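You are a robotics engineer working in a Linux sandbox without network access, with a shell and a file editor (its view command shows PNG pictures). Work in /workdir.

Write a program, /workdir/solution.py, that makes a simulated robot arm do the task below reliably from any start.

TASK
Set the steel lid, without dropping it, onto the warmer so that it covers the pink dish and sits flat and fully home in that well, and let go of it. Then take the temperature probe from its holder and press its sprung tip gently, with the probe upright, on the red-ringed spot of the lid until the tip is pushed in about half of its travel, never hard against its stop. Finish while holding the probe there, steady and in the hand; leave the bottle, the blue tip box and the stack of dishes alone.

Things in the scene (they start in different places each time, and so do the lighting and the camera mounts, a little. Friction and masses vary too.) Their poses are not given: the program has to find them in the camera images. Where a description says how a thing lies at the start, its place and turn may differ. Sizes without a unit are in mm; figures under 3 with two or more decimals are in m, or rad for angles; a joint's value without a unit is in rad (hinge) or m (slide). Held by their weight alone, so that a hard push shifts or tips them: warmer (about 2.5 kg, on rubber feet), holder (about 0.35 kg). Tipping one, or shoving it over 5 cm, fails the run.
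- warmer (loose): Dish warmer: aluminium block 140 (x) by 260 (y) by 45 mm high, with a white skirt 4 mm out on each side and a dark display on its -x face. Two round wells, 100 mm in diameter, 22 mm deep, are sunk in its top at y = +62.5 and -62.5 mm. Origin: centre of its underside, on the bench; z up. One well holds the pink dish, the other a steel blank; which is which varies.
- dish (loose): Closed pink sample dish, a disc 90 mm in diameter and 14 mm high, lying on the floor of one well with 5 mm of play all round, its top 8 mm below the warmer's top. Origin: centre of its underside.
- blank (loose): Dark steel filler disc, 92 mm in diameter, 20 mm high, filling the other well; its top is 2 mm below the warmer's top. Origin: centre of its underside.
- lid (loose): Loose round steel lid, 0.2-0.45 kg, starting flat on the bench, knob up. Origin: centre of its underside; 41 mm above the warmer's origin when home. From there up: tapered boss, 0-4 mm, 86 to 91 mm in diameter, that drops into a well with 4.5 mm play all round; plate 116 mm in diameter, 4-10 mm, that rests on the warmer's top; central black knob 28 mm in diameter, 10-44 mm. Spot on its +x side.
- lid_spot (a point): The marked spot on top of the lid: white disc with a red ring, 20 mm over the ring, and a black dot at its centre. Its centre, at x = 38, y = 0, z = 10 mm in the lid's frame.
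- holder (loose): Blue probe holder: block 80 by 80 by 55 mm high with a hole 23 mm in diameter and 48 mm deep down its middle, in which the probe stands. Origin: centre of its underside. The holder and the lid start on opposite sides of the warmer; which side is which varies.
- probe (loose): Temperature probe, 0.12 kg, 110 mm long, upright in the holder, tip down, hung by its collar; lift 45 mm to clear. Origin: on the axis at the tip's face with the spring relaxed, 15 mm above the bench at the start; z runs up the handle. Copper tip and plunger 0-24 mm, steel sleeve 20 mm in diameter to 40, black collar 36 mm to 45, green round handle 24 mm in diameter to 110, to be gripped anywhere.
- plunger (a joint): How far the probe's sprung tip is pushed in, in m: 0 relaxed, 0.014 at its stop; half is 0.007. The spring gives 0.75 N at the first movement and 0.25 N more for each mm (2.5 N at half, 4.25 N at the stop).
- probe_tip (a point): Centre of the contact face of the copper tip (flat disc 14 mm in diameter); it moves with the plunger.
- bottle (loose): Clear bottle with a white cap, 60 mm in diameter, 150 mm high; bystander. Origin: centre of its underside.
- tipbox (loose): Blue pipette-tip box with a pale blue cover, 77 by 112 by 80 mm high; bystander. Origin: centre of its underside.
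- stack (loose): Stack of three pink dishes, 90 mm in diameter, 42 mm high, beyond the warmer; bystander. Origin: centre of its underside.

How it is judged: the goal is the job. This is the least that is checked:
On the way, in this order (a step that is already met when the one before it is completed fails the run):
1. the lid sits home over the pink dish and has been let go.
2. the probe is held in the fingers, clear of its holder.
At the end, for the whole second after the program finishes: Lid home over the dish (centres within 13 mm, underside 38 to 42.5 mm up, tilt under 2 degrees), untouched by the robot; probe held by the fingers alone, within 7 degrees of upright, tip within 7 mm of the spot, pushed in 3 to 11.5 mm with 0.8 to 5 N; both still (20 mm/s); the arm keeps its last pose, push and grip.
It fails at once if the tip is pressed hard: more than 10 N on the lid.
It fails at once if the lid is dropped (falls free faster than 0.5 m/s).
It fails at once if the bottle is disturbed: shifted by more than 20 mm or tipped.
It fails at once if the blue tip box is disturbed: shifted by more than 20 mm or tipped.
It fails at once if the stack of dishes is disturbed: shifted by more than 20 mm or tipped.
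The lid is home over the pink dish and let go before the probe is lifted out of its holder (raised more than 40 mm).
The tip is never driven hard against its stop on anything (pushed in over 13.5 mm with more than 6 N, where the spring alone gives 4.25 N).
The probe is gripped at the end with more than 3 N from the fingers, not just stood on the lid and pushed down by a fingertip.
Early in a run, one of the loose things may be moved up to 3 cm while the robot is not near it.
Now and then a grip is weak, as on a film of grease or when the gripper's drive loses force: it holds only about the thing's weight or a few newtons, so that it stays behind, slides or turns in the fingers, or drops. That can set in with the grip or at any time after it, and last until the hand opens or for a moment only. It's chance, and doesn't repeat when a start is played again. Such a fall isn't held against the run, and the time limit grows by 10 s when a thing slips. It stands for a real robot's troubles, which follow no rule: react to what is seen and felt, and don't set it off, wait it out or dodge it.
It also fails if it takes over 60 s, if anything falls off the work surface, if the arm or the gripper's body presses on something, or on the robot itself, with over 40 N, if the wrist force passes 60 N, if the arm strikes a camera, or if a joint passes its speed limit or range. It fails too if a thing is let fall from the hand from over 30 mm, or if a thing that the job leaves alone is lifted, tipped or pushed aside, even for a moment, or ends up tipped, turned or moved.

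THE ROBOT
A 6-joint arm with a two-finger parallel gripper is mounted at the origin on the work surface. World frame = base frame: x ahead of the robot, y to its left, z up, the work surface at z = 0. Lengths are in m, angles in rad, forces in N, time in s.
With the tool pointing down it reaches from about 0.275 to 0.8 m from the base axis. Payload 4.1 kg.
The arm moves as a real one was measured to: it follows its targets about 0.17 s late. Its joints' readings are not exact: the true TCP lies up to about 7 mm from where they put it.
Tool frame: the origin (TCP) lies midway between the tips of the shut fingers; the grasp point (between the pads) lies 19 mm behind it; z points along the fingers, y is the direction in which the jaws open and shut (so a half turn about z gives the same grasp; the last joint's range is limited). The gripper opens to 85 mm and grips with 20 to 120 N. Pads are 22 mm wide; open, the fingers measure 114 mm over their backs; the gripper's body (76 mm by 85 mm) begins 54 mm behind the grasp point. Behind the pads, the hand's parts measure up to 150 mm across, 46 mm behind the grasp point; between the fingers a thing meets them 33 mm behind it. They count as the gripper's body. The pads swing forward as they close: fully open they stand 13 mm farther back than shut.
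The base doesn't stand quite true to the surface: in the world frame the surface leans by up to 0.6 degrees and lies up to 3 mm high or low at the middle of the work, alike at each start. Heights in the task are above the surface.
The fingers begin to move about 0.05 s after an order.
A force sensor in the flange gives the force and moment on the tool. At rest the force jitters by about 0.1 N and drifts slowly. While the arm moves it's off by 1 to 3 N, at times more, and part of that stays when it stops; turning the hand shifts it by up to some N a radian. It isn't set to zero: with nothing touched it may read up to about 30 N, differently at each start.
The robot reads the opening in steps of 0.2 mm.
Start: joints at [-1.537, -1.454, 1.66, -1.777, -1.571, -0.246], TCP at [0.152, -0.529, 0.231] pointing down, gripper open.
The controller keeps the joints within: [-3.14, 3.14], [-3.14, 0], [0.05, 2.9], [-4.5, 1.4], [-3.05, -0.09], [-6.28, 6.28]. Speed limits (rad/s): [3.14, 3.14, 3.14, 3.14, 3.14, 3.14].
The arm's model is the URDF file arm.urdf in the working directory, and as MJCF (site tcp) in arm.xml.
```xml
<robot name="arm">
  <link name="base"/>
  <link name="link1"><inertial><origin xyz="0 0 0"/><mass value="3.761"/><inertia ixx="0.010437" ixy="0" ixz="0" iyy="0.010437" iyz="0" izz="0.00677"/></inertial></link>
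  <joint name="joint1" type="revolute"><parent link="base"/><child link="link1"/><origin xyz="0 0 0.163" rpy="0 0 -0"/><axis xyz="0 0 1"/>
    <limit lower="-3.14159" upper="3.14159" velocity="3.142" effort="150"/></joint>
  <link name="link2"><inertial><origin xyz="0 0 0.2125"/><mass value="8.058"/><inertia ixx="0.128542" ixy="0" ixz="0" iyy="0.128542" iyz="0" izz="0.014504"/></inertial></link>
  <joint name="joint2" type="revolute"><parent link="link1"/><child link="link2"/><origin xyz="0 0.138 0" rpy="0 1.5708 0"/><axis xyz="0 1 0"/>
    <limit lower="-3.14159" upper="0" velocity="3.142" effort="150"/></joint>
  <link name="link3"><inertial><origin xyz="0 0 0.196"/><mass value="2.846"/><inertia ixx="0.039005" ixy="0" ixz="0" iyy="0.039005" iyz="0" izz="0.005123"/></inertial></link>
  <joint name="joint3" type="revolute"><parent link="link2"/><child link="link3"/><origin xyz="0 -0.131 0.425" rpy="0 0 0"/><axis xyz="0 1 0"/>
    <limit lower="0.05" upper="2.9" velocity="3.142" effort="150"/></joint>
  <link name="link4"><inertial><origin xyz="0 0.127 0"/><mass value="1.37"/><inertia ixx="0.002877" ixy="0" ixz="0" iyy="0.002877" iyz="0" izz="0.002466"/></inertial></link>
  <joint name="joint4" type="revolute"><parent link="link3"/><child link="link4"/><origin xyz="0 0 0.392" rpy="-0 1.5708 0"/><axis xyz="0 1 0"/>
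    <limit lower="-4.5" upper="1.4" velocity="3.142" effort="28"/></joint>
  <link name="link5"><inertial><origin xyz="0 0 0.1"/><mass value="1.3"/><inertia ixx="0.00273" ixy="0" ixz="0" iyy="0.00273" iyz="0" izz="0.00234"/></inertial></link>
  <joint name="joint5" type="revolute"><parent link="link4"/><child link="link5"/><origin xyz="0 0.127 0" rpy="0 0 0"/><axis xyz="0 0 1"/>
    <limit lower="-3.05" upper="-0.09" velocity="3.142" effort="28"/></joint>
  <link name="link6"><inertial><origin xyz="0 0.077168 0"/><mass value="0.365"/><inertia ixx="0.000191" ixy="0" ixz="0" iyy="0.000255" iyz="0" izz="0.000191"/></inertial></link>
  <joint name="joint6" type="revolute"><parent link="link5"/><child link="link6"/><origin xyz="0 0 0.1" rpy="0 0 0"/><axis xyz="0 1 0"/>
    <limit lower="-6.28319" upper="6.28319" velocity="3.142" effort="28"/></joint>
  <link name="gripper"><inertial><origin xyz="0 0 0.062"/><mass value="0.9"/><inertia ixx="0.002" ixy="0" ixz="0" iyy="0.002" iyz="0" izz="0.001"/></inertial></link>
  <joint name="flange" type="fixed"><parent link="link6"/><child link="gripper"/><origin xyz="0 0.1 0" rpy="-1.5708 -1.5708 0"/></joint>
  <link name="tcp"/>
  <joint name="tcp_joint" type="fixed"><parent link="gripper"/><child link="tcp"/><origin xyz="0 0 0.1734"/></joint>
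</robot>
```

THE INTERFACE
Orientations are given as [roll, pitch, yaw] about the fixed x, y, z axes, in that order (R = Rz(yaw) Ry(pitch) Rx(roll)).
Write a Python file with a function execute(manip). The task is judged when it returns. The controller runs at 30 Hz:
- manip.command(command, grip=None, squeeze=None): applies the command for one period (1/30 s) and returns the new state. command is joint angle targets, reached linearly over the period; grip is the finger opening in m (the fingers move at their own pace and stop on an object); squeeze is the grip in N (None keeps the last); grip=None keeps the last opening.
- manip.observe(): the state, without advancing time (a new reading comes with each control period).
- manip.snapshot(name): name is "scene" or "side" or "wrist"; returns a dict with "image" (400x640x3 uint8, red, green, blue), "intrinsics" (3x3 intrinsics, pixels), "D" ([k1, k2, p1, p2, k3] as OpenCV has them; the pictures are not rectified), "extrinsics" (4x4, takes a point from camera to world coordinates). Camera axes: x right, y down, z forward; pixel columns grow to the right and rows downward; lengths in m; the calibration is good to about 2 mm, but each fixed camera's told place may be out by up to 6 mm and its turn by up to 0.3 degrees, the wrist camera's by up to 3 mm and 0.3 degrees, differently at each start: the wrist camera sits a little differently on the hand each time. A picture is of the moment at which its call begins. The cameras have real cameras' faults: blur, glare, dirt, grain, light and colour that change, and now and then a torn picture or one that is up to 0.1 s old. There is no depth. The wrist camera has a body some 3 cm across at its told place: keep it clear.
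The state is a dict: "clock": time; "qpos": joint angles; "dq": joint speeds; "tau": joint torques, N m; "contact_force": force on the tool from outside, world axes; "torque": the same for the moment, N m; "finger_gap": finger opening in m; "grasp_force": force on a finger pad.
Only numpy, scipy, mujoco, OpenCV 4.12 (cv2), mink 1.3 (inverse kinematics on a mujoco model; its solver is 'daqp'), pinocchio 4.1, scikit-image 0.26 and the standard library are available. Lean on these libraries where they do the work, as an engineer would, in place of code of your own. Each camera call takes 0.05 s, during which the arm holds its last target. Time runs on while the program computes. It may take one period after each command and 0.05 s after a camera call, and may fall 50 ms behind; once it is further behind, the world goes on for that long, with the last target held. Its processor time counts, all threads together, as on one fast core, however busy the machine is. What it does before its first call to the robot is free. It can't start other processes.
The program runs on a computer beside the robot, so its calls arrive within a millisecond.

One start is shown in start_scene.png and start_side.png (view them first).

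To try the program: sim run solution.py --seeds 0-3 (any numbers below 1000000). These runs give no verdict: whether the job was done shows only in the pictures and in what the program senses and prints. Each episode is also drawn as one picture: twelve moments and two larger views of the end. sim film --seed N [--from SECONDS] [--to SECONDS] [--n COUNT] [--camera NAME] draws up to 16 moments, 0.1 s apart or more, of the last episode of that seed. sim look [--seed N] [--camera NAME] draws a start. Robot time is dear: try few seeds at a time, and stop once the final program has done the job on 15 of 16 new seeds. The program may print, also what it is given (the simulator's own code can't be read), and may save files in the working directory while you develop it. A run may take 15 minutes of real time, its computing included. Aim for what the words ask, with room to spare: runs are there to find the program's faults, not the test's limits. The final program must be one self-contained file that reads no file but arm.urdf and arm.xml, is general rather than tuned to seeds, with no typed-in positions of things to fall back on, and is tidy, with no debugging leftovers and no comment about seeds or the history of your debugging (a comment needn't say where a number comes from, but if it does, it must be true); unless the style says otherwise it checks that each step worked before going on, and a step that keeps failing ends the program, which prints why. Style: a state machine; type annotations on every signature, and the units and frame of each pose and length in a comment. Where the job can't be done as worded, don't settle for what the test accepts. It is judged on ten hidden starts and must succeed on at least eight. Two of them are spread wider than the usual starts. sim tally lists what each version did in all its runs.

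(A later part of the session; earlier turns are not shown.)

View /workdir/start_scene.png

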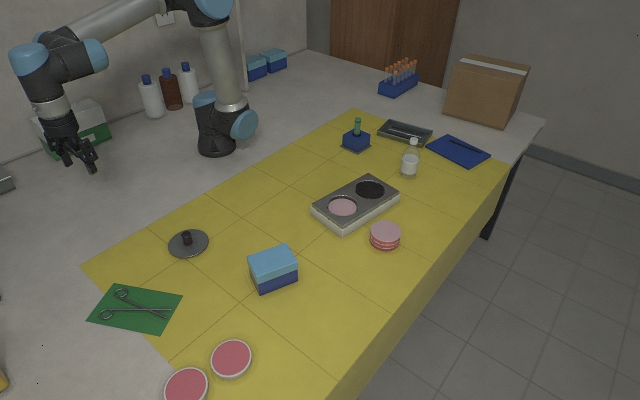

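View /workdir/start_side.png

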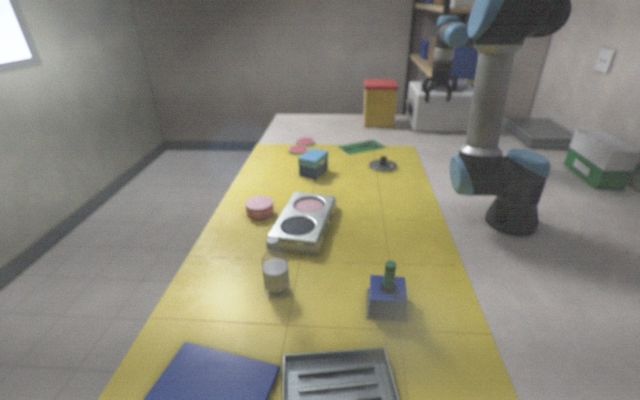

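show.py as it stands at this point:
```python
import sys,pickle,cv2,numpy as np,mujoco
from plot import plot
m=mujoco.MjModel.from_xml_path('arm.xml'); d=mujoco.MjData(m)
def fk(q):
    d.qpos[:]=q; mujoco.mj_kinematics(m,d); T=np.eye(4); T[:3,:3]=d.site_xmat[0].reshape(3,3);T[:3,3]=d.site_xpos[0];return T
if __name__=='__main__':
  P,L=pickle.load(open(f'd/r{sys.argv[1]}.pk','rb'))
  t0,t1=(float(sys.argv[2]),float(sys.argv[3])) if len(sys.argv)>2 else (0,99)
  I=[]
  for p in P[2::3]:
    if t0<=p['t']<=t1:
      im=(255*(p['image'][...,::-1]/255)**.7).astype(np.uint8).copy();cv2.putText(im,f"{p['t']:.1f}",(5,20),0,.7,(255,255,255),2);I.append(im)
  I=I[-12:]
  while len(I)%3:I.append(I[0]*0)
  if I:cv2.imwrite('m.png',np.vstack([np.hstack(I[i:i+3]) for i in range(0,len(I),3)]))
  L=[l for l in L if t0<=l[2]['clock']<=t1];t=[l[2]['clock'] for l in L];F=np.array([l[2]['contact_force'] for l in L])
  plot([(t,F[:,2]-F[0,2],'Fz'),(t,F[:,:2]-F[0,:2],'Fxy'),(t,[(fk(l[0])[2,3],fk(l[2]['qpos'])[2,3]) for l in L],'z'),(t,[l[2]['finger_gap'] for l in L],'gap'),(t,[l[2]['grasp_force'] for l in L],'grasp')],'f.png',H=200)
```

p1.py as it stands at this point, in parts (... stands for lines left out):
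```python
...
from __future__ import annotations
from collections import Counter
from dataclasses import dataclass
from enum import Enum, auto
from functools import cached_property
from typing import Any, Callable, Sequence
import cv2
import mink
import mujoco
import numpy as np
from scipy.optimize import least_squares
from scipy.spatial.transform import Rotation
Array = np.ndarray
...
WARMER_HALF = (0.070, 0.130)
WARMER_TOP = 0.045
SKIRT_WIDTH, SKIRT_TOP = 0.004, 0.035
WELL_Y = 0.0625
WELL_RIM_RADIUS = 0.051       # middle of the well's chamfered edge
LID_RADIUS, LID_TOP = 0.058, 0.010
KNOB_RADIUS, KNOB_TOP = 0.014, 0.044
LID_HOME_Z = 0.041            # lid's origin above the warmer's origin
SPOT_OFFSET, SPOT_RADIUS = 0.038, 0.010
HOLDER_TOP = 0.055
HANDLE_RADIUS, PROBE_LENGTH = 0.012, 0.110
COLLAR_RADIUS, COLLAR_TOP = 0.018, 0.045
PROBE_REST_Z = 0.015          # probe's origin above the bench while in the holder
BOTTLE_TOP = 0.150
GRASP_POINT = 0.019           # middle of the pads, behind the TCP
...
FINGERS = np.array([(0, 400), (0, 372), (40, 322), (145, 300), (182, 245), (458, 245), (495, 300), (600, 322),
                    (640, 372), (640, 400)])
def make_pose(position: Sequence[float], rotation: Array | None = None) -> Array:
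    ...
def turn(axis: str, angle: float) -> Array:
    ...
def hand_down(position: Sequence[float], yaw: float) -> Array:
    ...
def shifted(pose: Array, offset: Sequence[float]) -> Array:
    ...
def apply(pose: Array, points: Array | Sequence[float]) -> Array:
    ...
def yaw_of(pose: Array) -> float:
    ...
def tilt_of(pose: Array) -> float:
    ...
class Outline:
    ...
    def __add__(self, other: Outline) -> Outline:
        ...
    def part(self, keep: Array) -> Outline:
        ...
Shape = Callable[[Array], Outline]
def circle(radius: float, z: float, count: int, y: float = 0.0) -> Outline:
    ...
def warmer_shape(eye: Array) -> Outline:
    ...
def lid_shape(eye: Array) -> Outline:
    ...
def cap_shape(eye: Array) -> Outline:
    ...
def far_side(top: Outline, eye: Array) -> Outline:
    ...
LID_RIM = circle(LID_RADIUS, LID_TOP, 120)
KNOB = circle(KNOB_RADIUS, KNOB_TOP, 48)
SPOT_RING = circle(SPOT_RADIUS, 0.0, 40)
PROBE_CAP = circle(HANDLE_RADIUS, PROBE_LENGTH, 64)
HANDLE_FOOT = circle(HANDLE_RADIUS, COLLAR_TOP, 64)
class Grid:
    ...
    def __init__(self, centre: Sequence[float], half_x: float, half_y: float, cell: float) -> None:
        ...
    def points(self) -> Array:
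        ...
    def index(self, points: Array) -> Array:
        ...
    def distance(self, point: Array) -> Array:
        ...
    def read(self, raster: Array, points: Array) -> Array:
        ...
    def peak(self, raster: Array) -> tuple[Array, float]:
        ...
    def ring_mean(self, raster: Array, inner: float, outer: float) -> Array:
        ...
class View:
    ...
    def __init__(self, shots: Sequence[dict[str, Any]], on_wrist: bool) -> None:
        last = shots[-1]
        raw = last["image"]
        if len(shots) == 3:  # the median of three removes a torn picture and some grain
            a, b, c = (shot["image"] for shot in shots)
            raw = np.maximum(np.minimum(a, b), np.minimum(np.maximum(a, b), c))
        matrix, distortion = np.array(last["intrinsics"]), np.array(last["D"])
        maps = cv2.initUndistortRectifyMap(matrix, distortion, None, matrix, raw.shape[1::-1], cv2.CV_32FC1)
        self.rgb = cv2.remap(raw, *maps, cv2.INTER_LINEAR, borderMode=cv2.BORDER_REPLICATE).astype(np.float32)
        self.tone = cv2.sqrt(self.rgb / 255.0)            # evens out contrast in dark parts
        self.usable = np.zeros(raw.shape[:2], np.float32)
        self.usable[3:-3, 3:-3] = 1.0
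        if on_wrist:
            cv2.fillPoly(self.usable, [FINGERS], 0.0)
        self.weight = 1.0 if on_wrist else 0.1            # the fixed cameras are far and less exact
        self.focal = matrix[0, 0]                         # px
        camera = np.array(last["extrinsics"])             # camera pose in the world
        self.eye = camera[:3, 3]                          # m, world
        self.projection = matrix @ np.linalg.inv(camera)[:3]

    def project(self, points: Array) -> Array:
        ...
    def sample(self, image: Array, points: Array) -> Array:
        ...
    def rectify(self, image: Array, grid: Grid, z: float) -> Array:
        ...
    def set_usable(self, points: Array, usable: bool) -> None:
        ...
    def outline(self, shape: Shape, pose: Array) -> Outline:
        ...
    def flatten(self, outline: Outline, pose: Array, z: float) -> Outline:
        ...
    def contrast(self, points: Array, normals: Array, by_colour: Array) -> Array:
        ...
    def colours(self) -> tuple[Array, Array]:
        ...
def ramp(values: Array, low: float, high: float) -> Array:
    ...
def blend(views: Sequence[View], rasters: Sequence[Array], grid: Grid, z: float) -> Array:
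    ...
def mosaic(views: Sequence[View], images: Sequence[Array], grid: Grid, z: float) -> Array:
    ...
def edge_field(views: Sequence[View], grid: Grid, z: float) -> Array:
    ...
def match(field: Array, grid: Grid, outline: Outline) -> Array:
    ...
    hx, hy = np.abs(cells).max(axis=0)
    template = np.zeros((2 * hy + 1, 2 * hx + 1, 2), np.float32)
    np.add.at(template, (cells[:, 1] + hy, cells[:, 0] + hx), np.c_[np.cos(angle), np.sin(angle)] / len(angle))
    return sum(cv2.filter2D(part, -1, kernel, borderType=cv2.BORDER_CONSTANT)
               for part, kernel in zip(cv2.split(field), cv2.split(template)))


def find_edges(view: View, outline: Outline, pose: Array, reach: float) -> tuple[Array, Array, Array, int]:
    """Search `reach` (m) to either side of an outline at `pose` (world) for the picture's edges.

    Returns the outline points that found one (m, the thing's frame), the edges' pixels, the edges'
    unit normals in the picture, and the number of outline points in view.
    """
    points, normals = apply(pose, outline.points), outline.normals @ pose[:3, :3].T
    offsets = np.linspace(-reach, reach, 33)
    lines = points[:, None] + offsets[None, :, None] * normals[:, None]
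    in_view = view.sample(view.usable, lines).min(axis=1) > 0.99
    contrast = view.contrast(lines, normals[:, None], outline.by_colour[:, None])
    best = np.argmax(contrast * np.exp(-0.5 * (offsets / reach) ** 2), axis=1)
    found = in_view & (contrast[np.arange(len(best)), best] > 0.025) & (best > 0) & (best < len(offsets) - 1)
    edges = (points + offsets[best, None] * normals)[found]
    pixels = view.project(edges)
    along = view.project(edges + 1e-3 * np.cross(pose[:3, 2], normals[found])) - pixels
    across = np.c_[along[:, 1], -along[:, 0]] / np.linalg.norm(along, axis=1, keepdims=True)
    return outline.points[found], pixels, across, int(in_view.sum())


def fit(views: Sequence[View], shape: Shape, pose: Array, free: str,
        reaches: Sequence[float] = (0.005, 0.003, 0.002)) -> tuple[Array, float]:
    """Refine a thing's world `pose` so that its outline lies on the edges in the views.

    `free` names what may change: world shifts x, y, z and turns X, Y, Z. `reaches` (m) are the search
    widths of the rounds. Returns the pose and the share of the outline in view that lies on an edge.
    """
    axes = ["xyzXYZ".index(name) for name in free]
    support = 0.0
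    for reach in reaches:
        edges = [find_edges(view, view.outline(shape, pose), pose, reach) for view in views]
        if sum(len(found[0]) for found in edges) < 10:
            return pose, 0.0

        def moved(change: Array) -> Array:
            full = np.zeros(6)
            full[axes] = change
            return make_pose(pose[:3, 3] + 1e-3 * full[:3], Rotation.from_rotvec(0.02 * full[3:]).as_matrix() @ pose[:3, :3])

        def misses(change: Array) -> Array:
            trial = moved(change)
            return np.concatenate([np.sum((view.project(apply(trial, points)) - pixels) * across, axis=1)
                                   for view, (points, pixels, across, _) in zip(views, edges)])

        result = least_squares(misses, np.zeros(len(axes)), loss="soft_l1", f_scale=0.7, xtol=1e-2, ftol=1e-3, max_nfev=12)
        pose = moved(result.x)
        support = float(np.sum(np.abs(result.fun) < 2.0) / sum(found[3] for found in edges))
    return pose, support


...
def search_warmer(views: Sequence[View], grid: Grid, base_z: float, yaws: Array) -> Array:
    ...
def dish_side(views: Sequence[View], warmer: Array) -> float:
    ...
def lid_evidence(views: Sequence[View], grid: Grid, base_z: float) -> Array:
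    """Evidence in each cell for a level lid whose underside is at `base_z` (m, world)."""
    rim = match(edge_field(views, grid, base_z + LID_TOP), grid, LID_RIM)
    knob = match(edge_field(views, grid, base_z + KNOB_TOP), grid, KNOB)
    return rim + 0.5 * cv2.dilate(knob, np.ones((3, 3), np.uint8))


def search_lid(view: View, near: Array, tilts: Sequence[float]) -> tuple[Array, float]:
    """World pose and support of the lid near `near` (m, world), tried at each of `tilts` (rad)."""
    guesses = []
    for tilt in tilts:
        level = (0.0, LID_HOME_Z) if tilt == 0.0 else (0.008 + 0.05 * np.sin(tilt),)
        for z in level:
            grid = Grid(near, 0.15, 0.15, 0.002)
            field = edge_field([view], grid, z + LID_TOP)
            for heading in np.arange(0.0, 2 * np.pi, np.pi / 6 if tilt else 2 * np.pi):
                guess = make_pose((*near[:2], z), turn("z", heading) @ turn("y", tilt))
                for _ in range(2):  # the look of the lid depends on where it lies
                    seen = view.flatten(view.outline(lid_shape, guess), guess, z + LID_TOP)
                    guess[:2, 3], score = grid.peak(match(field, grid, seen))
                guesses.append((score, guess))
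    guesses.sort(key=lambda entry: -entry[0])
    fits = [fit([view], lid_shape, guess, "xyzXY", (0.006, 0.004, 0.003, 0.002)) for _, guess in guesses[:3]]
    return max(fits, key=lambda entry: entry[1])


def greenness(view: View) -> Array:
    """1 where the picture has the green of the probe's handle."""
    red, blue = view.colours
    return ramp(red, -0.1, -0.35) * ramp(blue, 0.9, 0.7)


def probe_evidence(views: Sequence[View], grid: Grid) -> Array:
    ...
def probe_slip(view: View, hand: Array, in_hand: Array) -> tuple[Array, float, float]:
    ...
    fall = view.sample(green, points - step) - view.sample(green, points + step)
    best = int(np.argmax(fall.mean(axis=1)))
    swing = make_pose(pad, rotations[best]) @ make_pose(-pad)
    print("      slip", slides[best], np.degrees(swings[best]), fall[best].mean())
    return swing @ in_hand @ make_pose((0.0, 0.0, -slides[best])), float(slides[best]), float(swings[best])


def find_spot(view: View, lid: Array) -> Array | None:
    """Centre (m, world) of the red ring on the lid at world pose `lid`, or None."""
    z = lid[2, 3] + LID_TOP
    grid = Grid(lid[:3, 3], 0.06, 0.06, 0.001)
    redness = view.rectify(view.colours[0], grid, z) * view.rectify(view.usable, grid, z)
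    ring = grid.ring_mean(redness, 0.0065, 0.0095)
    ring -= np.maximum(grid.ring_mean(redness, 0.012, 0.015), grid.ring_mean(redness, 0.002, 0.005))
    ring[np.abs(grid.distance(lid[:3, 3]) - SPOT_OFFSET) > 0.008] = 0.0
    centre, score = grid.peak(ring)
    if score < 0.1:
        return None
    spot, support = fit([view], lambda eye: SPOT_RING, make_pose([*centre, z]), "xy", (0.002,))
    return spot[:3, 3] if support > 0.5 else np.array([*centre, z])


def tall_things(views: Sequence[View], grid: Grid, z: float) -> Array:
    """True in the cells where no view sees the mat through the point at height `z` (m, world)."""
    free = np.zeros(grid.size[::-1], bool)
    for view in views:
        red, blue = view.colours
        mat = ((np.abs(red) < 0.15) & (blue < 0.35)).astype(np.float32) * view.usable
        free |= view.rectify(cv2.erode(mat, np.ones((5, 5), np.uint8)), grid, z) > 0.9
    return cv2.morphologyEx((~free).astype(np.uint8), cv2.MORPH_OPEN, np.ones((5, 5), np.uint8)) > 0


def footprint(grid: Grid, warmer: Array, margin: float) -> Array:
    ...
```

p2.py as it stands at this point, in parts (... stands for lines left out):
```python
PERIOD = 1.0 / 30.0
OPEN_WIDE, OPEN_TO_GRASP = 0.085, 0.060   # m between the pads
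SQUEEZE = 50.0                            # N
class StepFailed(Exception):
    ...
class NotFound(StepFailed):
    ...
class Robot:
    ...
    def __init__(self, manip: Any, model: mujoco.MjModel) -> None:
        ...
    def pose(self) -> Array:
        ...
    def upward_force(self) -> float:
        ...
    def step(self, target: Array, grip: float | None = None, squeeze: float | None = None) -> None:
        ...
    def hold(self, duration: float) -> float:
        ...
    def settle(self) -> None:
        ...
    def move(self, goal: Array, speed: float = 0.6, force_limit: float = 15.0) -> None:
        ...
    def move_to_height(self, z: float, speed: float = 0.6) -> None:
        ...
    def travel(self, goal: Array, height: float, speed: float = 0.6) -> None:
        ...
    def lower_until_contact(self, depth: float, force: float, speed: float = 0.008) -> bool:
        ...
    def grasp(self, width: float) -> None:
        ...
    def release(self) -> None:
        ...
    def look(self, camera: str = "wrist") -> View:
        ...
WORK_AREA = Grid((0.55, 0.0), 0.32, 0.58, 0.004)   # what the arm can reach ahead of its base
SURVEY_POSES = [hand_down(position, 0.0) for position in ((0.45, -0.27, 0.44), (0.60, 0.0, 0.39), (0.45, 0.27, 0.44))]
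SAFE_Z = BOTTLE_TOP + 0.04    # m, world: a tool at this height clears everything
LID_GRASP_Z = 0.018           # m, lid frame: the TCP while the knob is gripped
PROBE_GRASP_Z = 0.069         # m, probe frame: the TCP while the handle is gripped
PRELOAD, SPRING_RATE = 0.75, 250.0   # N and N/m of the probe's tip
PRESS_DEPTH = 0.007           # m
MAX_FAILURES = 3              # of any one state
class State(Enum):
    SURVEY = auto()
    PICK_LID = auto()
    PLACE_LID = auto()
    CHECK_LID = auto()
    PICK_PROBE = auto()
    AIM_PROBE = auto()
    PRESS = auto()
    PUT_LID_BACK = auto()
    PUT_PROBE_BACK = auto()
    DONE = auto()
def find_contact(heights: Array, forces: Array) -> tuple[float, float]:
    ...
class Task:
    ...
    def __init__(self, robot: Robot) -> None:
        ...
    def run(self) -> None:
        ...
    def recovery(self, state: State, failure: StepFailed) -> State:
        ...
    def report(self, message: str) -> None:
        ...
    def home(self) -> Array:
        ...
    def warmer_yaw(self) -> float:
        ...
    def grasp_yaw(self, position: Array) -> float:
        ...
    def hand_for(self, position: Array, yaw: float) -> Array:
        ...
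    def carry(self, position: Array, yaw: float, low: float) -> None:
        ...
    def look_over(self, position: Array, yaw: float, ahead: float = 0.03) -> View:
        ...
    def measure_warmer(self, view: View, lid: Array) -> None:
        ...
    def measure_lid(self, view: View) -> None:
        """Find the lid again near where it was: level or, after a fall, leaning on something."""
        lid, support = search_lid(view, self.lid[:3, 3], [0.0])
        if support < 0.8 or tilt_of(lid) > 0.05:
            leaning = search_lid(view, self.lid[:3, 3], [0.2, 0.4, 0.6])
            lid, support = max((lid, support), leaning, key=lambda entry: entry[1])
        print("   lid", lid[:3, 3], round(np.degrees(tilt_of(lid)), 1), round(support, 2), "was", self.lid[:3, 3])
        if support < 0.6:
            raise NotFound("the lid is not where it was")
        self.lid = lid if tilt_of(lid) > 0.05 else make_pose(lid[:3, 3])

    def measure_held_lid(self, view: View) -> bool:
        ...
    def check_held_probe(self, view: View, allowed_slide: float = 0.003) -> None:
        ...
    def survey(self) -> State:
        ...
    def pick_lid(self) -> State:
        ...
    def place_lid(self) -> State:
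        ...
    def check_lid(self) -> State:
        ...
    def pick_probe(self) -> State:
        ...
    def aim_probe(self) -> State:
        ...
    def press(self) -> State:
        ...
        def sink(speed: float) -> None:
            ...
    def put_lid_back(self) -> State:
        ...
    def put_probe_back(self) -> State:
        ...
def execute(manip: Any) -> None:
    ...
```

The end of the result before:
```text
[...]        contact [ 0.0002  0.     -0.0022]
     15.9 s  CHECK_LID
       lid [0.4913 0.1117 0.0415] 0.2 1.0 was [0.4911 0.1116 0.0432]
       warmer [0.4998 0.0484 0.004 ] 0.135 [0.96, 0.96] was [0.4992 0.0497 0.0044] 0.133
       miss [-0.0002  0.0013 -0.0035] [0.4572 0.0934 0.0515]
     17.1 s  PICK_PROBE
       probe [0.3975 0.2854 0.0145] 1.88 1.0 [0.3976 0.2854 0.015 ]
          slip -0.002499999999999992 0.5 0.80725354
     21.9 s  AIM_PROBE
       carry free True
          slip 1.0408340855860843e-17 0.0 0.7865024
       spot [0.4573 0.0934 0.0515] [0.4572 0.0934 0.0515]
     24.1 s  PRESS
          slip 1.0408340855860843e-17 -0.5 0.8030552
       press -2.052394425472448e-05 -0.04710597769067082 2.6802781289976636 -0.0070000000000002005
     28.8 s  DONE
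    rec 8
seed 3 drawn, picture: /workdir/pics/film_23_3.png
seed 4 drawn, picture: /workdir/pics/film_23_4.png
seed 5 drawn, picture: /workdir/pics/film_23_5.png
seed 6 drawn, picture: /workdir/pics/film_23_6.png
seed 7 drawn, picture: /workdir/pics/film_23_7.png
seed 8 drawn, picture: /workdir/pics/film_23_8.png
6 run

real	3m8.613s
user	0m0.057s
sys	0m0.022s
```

```bash
cd /workdir; python3 show.py 3 9 21; cp m.png m3.png; python3 show.py 6 21 36
```

View /workdir/m3.png

View /workdir/f.png

View /workdir/pics/film_23_5.png

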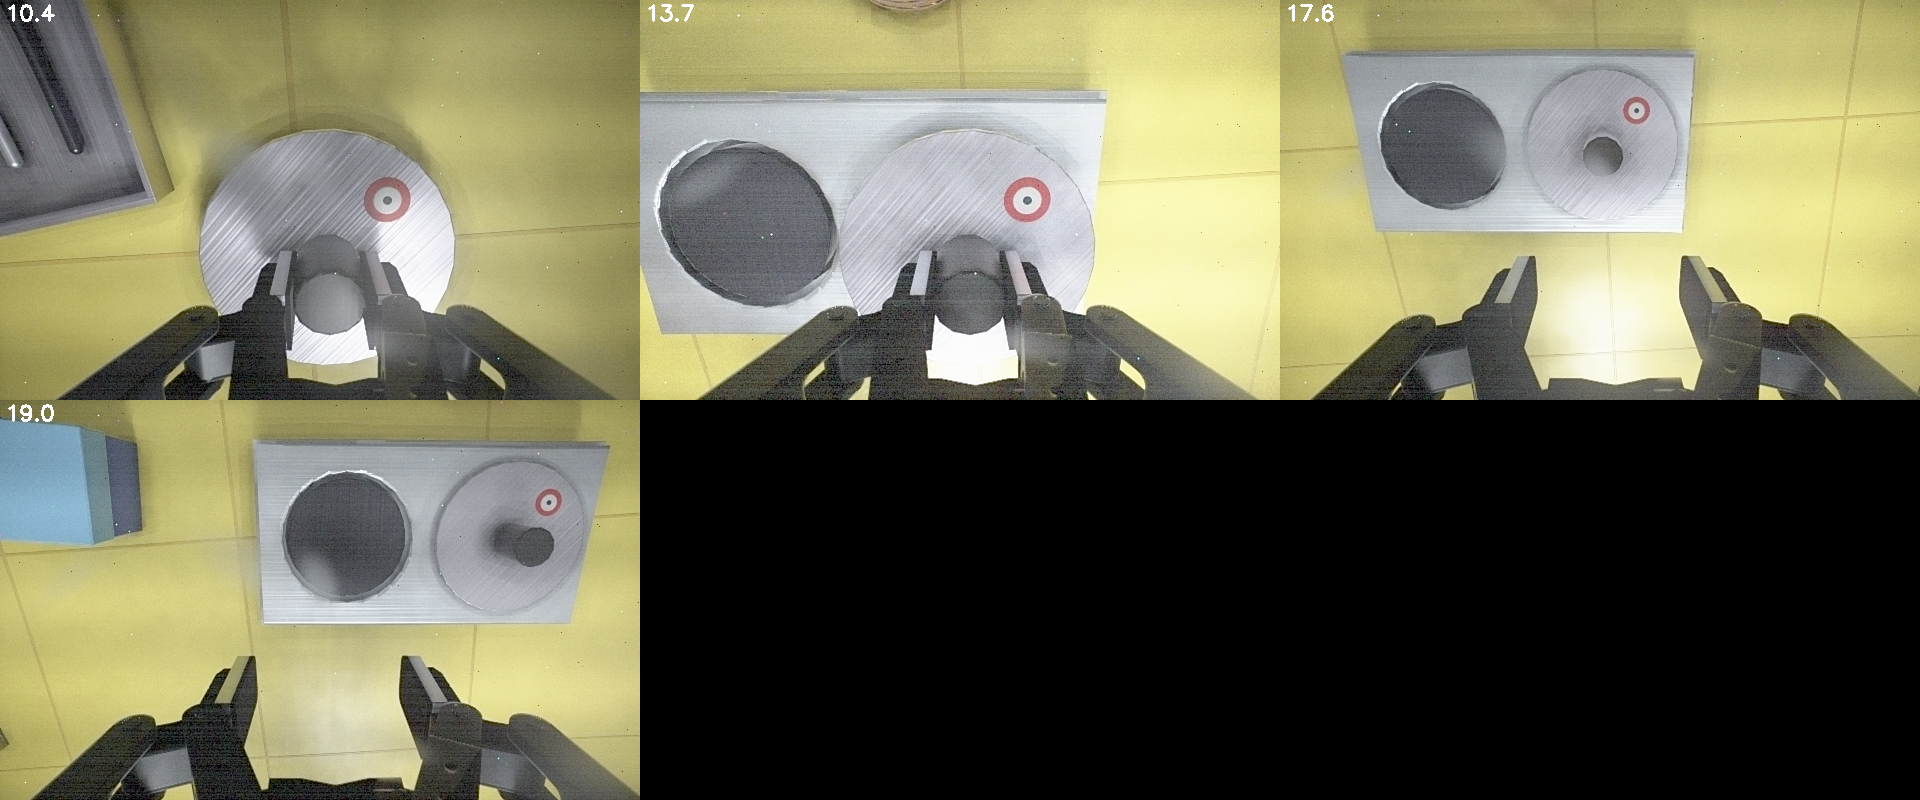

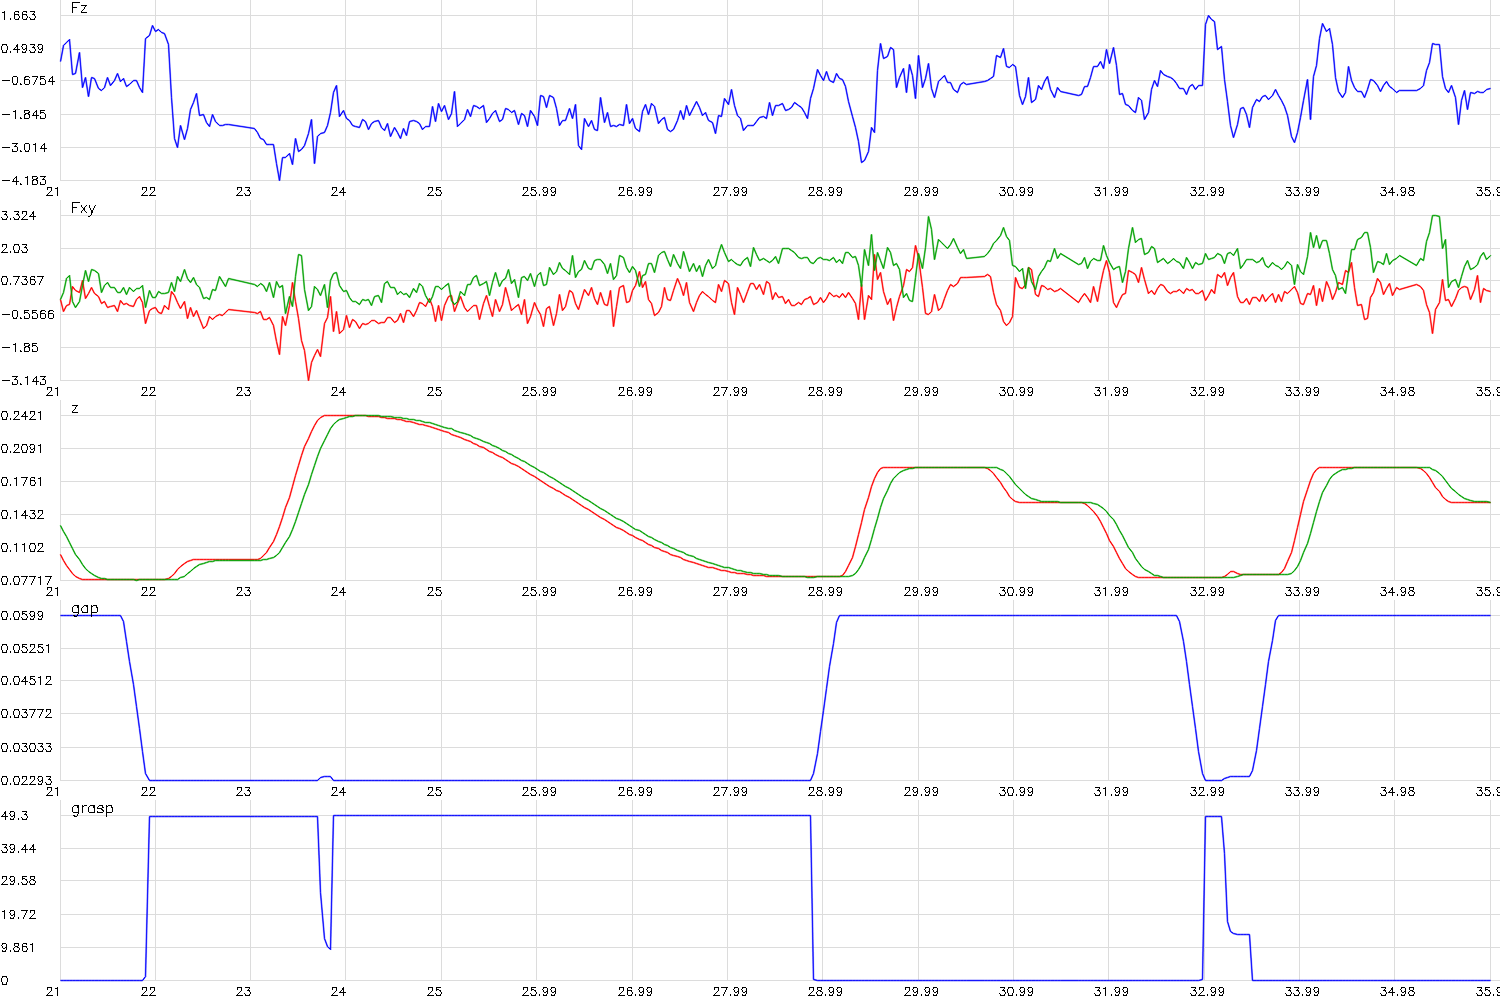

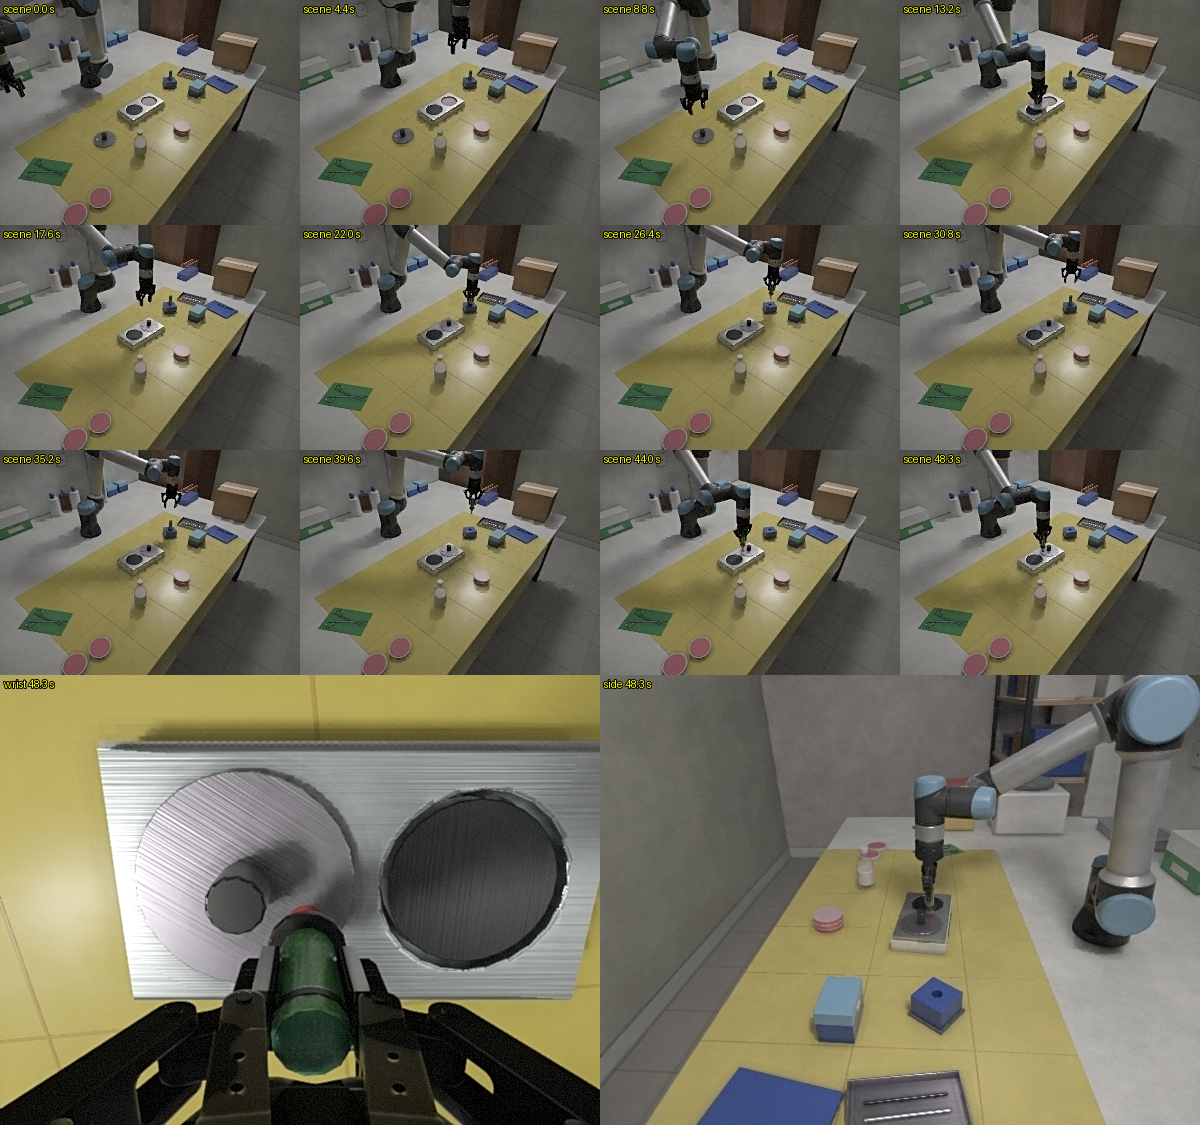

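```bash
cd /workdir; python3 - <<'E'
s=open('p1.py').read()
def rep(a,b):
    global s
    assert a in s,a
    s=s.replace(a,b)
rep("-> tuple[Array, Array, Array, int]:","-> tuple[Array, Array, Array]:")
rep('''(m, the thing's frame), the edges' pixels, the edges'
    unit normals in the picture, and the number of outline points in view.''','''(m, the thing's frame), the edges' pixels and the
    edges' unit normals in the picture.''')
rep("across, int(in_view.sum())","across")
rep("(points, pixels, across, _)","(points, pixels, across)")
rep("    support = 0.0\n","")
rep('''        support = float(np.sum(np.abs(result.fun) < 2.0) / sum(found[3] for found in edges))
    return pose, support''','''    agreements = np.concatenate([agreement(view, view.outline(shape, pose), pose) for view in views])
    return pose, float(agreements.sum() / max(len(agreements), 30))''')
rep("Returns the pose and the share of the outline in view that lies on an edge.","Returns the pose and its support: 1 on clean edges, about 0 on grain.")
rep('''def fit(views''','''def agreement(view: View, outline: Outline, pose: Array) -> Array:
    """For each outline point in view, how well (-1 to 1) the picture's edge there runs along the outline."""
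    points, normals = apply(pose, outline.points)[:, None], (outline.normals @ pose[:3, :3].T)[:, None]
    in_view = view.sample(view.usable, points)[:, 0] > 0.99
    near = points + np.linspace(-0.001, 0.001, 5)[:, None] * normals
    across, along = (np.mean(view.contrast(near, direction, np.array(False)) ** 2, axis=1)
                     for direction in (normals, np.cross(pose[:3, 2], normals)))
    return ((across - along) / (across + along + 0.02 ** 2))[in_view]


def fit(views''')
rep("self.tone = cv2.sqrt(self.rgb / 255.0)            # evens out contrast in dark parts","self.tone = cv2.sqrt(cv2.GaussianBlur(self.rgb, (0, 0), 0.7) / 255.0)  # evens out contrast in dark parts")
a=s.index('def search_lid');b=s.index('def greenness')
s=s[:a]+'''def find_spot(view: View, near: Array, radius: float) -> Array | None:
    """Centre (m, world) of the red ring within `radius` (m) of `near` (m, world) and at its height, or None."""
    grid = Grid(near, radius + 0.015, radius + 0.015, 0.0015)
    redness = view.rectify(view.colours[0], grid, near[2])
    ring = grid.ring_mean(redness, 0.0065, 0.0095)
    ring -= np.maximum(grid.ring_mean(redness, 0.012, 0.015), grid.ring_mean(redness, 0.002, 0.005))
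    centre, score = grid.peak(ring * view.rectify(view.usable, grid, near[2]) * (grid.distance(near) < radius))
    print("      ring", round(score, 2))
    if score < 0.08:
        return None
    spot, support = fit([view], lambda eye: SPOT_RING, make_pose([*centre, near[2]]), "xy", (0.002,))
    return spot[:3, 3] if support > 0.4 else np.array([*centre, near[2]])


def search_lid(view: View, spot: Array, tilts: Sequence[float]) -> tuple[Array, float]:
    """World pose and support of the lid whose spot is seen toward `spot` (m, world), at one of `tilts` (rad)."""
    guesses = []
    for tilt in tilts:
        # A level lid lies on the bench or on the warmer; a tilted one leans from the bench.
        for z in (0.0, LID_HOME_Z) if tilt == 0.0 else (0.003 + LID_RADIUS * np.sin(tilt),):
            near = view.eye + (spot - view.eye) * (z + LID_TOP - view.eye[2]) / (spot[2] - view.eye[2])
            grid = Grid(near, 0.11, 0.11, 0.002)
            field = edge_field([view], grid, z + LID_TOP)
            beside_spot = np.abs(grid.distance(near) - SPOT_OFFSET) < 0.006 + 0.02 * tilt
            for heading in np.arange(0.0, 2 * np.pi, np.pi / 6 if tilt else 2 * np.pi):
                guess = make_pose((*near[:2], z), turn("z", heading) @ turn("y", tilt))
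                for _ in range(2):  # the look of the lid depends on where it lies
                    seen = view.flatten(view.outline(lid_shape, guess), guess, z + LID_TOP)
                    guess[:2, 3], score = grid.peak(match(field, grid, seen) * beside_spot)
                guesses.append((score, guess))
    guesses.sort(key=lambda entry: -entry[0])
    fits = [fit([view], lid_shape, guess, "xyzXY", (0.006, 0.004, 0.003, 0.002)) for _, guess in guesses[:4]]
    print("      lid fits", [(round(f[1], 2), round(f[0][2, 3], 3)) for f in fits])
    return max(fits, key=lambda entry: entry[1])


'''+s[b:]
a=s.index('def find_spot(view: View, lid');b=s.index('def tall_things')
s=s[:a]+s[b:]
open('p1.py','w').write(s)

s=open('p2.py').read()
rep('''        lid, support = search_lid(view, self.lid[:3, 3], [0.0])
        if support < 0.8 or tilt_of(lid) > 0.05:
            leaning = search_lid(view, self.lid[:3, 3], [0.2, 0.4, 0.6])''','''        spot = find_spot(view, apply(self.lid, (0.0, 0.0, LID_TOP)), 0.18)
        if spot is None:
            raise NotFound("the lid's red ring is not in sight")
        lid, support = search_lid(view, spot, [0.0])
        if support < 0.4 or tilt_of(lid) > 0.05:
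            leaning = search_lid(view, spot, [0.2, 0.4, 0.6])''')
open('p2.py','w').write(s)
E
cat > t6.py <<'E'
from p1 import *
from show import fk
import pickle,time,sys
np.set_printoptions(precision=4,suppress=True);cv2.setNumThreads(1)
for r in (1,2,3,4,6,7,8):
  P,L=pickle.load(open(f'd/r{r}.pk','rb'));print('==',r)
  V=[View(P[i:i+3],P[i]['name']=='wrist') for i in range(0,len(P),3)];H=[fk(p['q']) for p in P[2::3]]
  W=search_warmer(V[:5],Grid((.55,0),.32,.58,.004),0,np.radians(np.arange(0,360,2)));W,s=fit(V[2:5],warmer_shape,W,'xyzZ',(.007,.004))
  if dish_side(V[2:5],W)<0:W=W@make_pose((0,0,0),turn('z',np.pi))
  print('survey',W[:3,3],round(s,2))
  for k in (5,8):
    sp=find_spot(V[k],np.r_[H[k][:2,3],.01],.18);l,s=search_lid(V[k],sp,[0.]);print('lid',l[:3,3],round(np.degrees(tilt_of(l)),1),round(s,2))
  for k in (6,7):
    print('held',[round(fit([V[k]],lambda e:LID_RIM,H[k]@make_pose((0,0,z),turn('x',np.pi)),'xyz',(.007,.003,.0015))[1],2) for z in (.016,.046)],end=' ')
  V[8].set_usable(apply(l,circle(.06,.01,36).points),False)
  V[7].set_usable(apply(H[7],circle(.061,.006,36).points),False)
  for k in (7,8):
    w2,s=fit([V[k]],warmer_shape,W,'xyzZ',(.006,.004,.002));print(k,apply(w2,(0,WELL_Y,0)),round(s,2),'wrong',round(fit([V[k]],warmer_shape,shifted(W,(.02,.02,0)),'xyzZ',(.006,.004,.002))[1],2))
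  if len(V)>10:
    p=np.r_[H[10][:2,3],.015];p,s=fit(V[9:11],cap_shape,make_pose(p),'xyz',(.004,.002,.001));print('probe',p[:3,3],round(s,2))
E
python3 t6.py
```

```text
== 1
survey [ 0.6205  0.0582 -0.0012] 0.9
      ring 0.28
      lid fits [(0.72, np.float64(0.001)), (0.71, np.float64(0.016))]
lid [0.5813 0.3573 0.0006] 0.3 0.72
      ring 0.25
      lid fits [(0.7, np.float64(0.041)), (0.27, np.float64(0.012))]
lid [ 0.6092 -0.0009  0.0408] 0.4 0.7
held [0.82, 0.82] held [0.74, 0.75] 7 [ 0.6053 -0.0036  0.0037] 0.87 wrong 0.15
8 [ 0.6067 -0.0021  0.0034] 0.9 wrong 0.24
probe [ 0.526  -0.2601  0.0144] 0.83
== 2
survey [ 0.626   0.05   -0.0002] 0.86
      ring 0.32
      lid fits [(0.91, np.float64(0.001)), (0.85, np.float64(0.013))]
lid [ 0.5433 -0.3081  0.0013] 0.6 0.91
      ring 0.34
      lid fits [(0.74, np.float64(0.042)), (0.39, np.float64(-0.018))]
lid [ 0.6431 -0.0137  0.0417] 0.2 0.74
held [0.85, 0.86] held [0.65, 0.65] 7 [ 0.6394 -0.0144  0.0049] 0.83 wrong 0.23
8 [ 0.6391 -0.0132  0.0046] 0.86 wrong 0.27
probe [0.5189 0.246  0.0141] 0.64
== 3
survey [0.6355 0.0629 0.0015] 0.87
      ring 0.34
      lid fits [(0.91, np.float64(0.001)), (0.83, np.float64(0.014))]
lid [0.4024 0.4299 0.001 ] 0.8 0.91
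      ring 0.29
      lid fits [(0.65, np.float64(0.048)), (0.26, np.float64(-0.003))]
lid [ 0.6306 -0.002   0.0478] 2.8 0.65
held [0.86, 0.86] held [0.63, 0.51] 7 [ 0.631  -0.003   0.0065] 0.88 wrong 0.15
8 [ 0.631  -0.0011  0.006 ] 0.88 wrong 0.14
== 4
survey [ 0.505  -0.0085 -0.0044] 0.88
      ring 0.34
      lid fits [(0.93, np.float64(-0.002)), (0.88, np.float64(0.011))]
lid [ 0.4797 -0.2549 -0.0023] 0.4 0.93
      ring 0.35
      lid fits [(0.73, np.float64(0.042)), (0.36, np.float64(0.015))]
lid [0.5191 0.0524 0.0419] 2.1 0.73
held [0.87, 0.88] held [0.8, 0.8] 7 [0.519  0.0519 0.0003] 0.88 wrong 0.17
8 [0.5192 0.0515 0.0008] 0.92 wrong 0.18
probe [0.392  0.2631 0.0113] 0.76
== 6
survey [ 0.5074 -0.0138 -0.0034] 0.89
      ring 0.4
      lid fits [(0.86, np.float64(0.0)), (0.82, np.float64(0.015))]
lid [ 0.4887 -0.3183  0.    ] 0.7 0.86
      ring 0.34
      lid fits [(0.66, np.float64(0.042)), (0.37, np.float64(0.0))]
lid [0.5148 0.0454 0.0423] 1.1 0.66
held [0.86, 0.85] held [0.63, 0.53] 7 [0.5145 0.0478 0.0022] 0.9 wrong 0.17
8 [0.515  0.0469 0.0023] 0.92 wrong 0.16
probe [0.4744 0.3397 0.0077] 0.65
== 7
survey [ 0.5555  0.1297 -0.0004] 0.9
      ring 0.33
      lid fits [(0.88, np.float64(0.001)), (0.85, np.float64(0.01))]
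lid [ 0.5206 -0.2234  0.0009] 0.7 0.88
      ring 0.34
      lid fits [(0.73, np.float64(0.045)), (0.37, np.float64(0.002))]
lid [0.5666 0.193  0.0452] 0.9 0.73
held [0.86, 0.86] held [0.75, 0.75] 7 [0.5652 0.1919 0.0034] 0.84 wrong 0.17
8 [0.565  0.1919 0.0048] 0.9 wrong 0.18
probe [0.4088 0.2275 0.0132] 0.86
== 8
survey [ 0.4992  0.0485 -0.0018] 0.9
      ring 0.29
      lid fits [(0.92, np.float64(0.001)), (0.88, np.float64(0.014))]
lid [ 0.5187 -0.1906  0.0009] 0.9 0.92
      ring 0.36
      lid fits [(0.75, np.float64(0.041)), (0.32, np.float64(-0.005))]
lid [0.4913 0.1117 0.0412] 0.2 0.75
held [0.91, 0.91] held [0.71, 0.72] 7 [0.4909 0.1116 0.0042] 0.85 wrong 0.26
8 [0.4914 0.1104 0.0039] 0.89 wrong 0.31
probe [0.3974 0.2853 0.0141] 0.88
```

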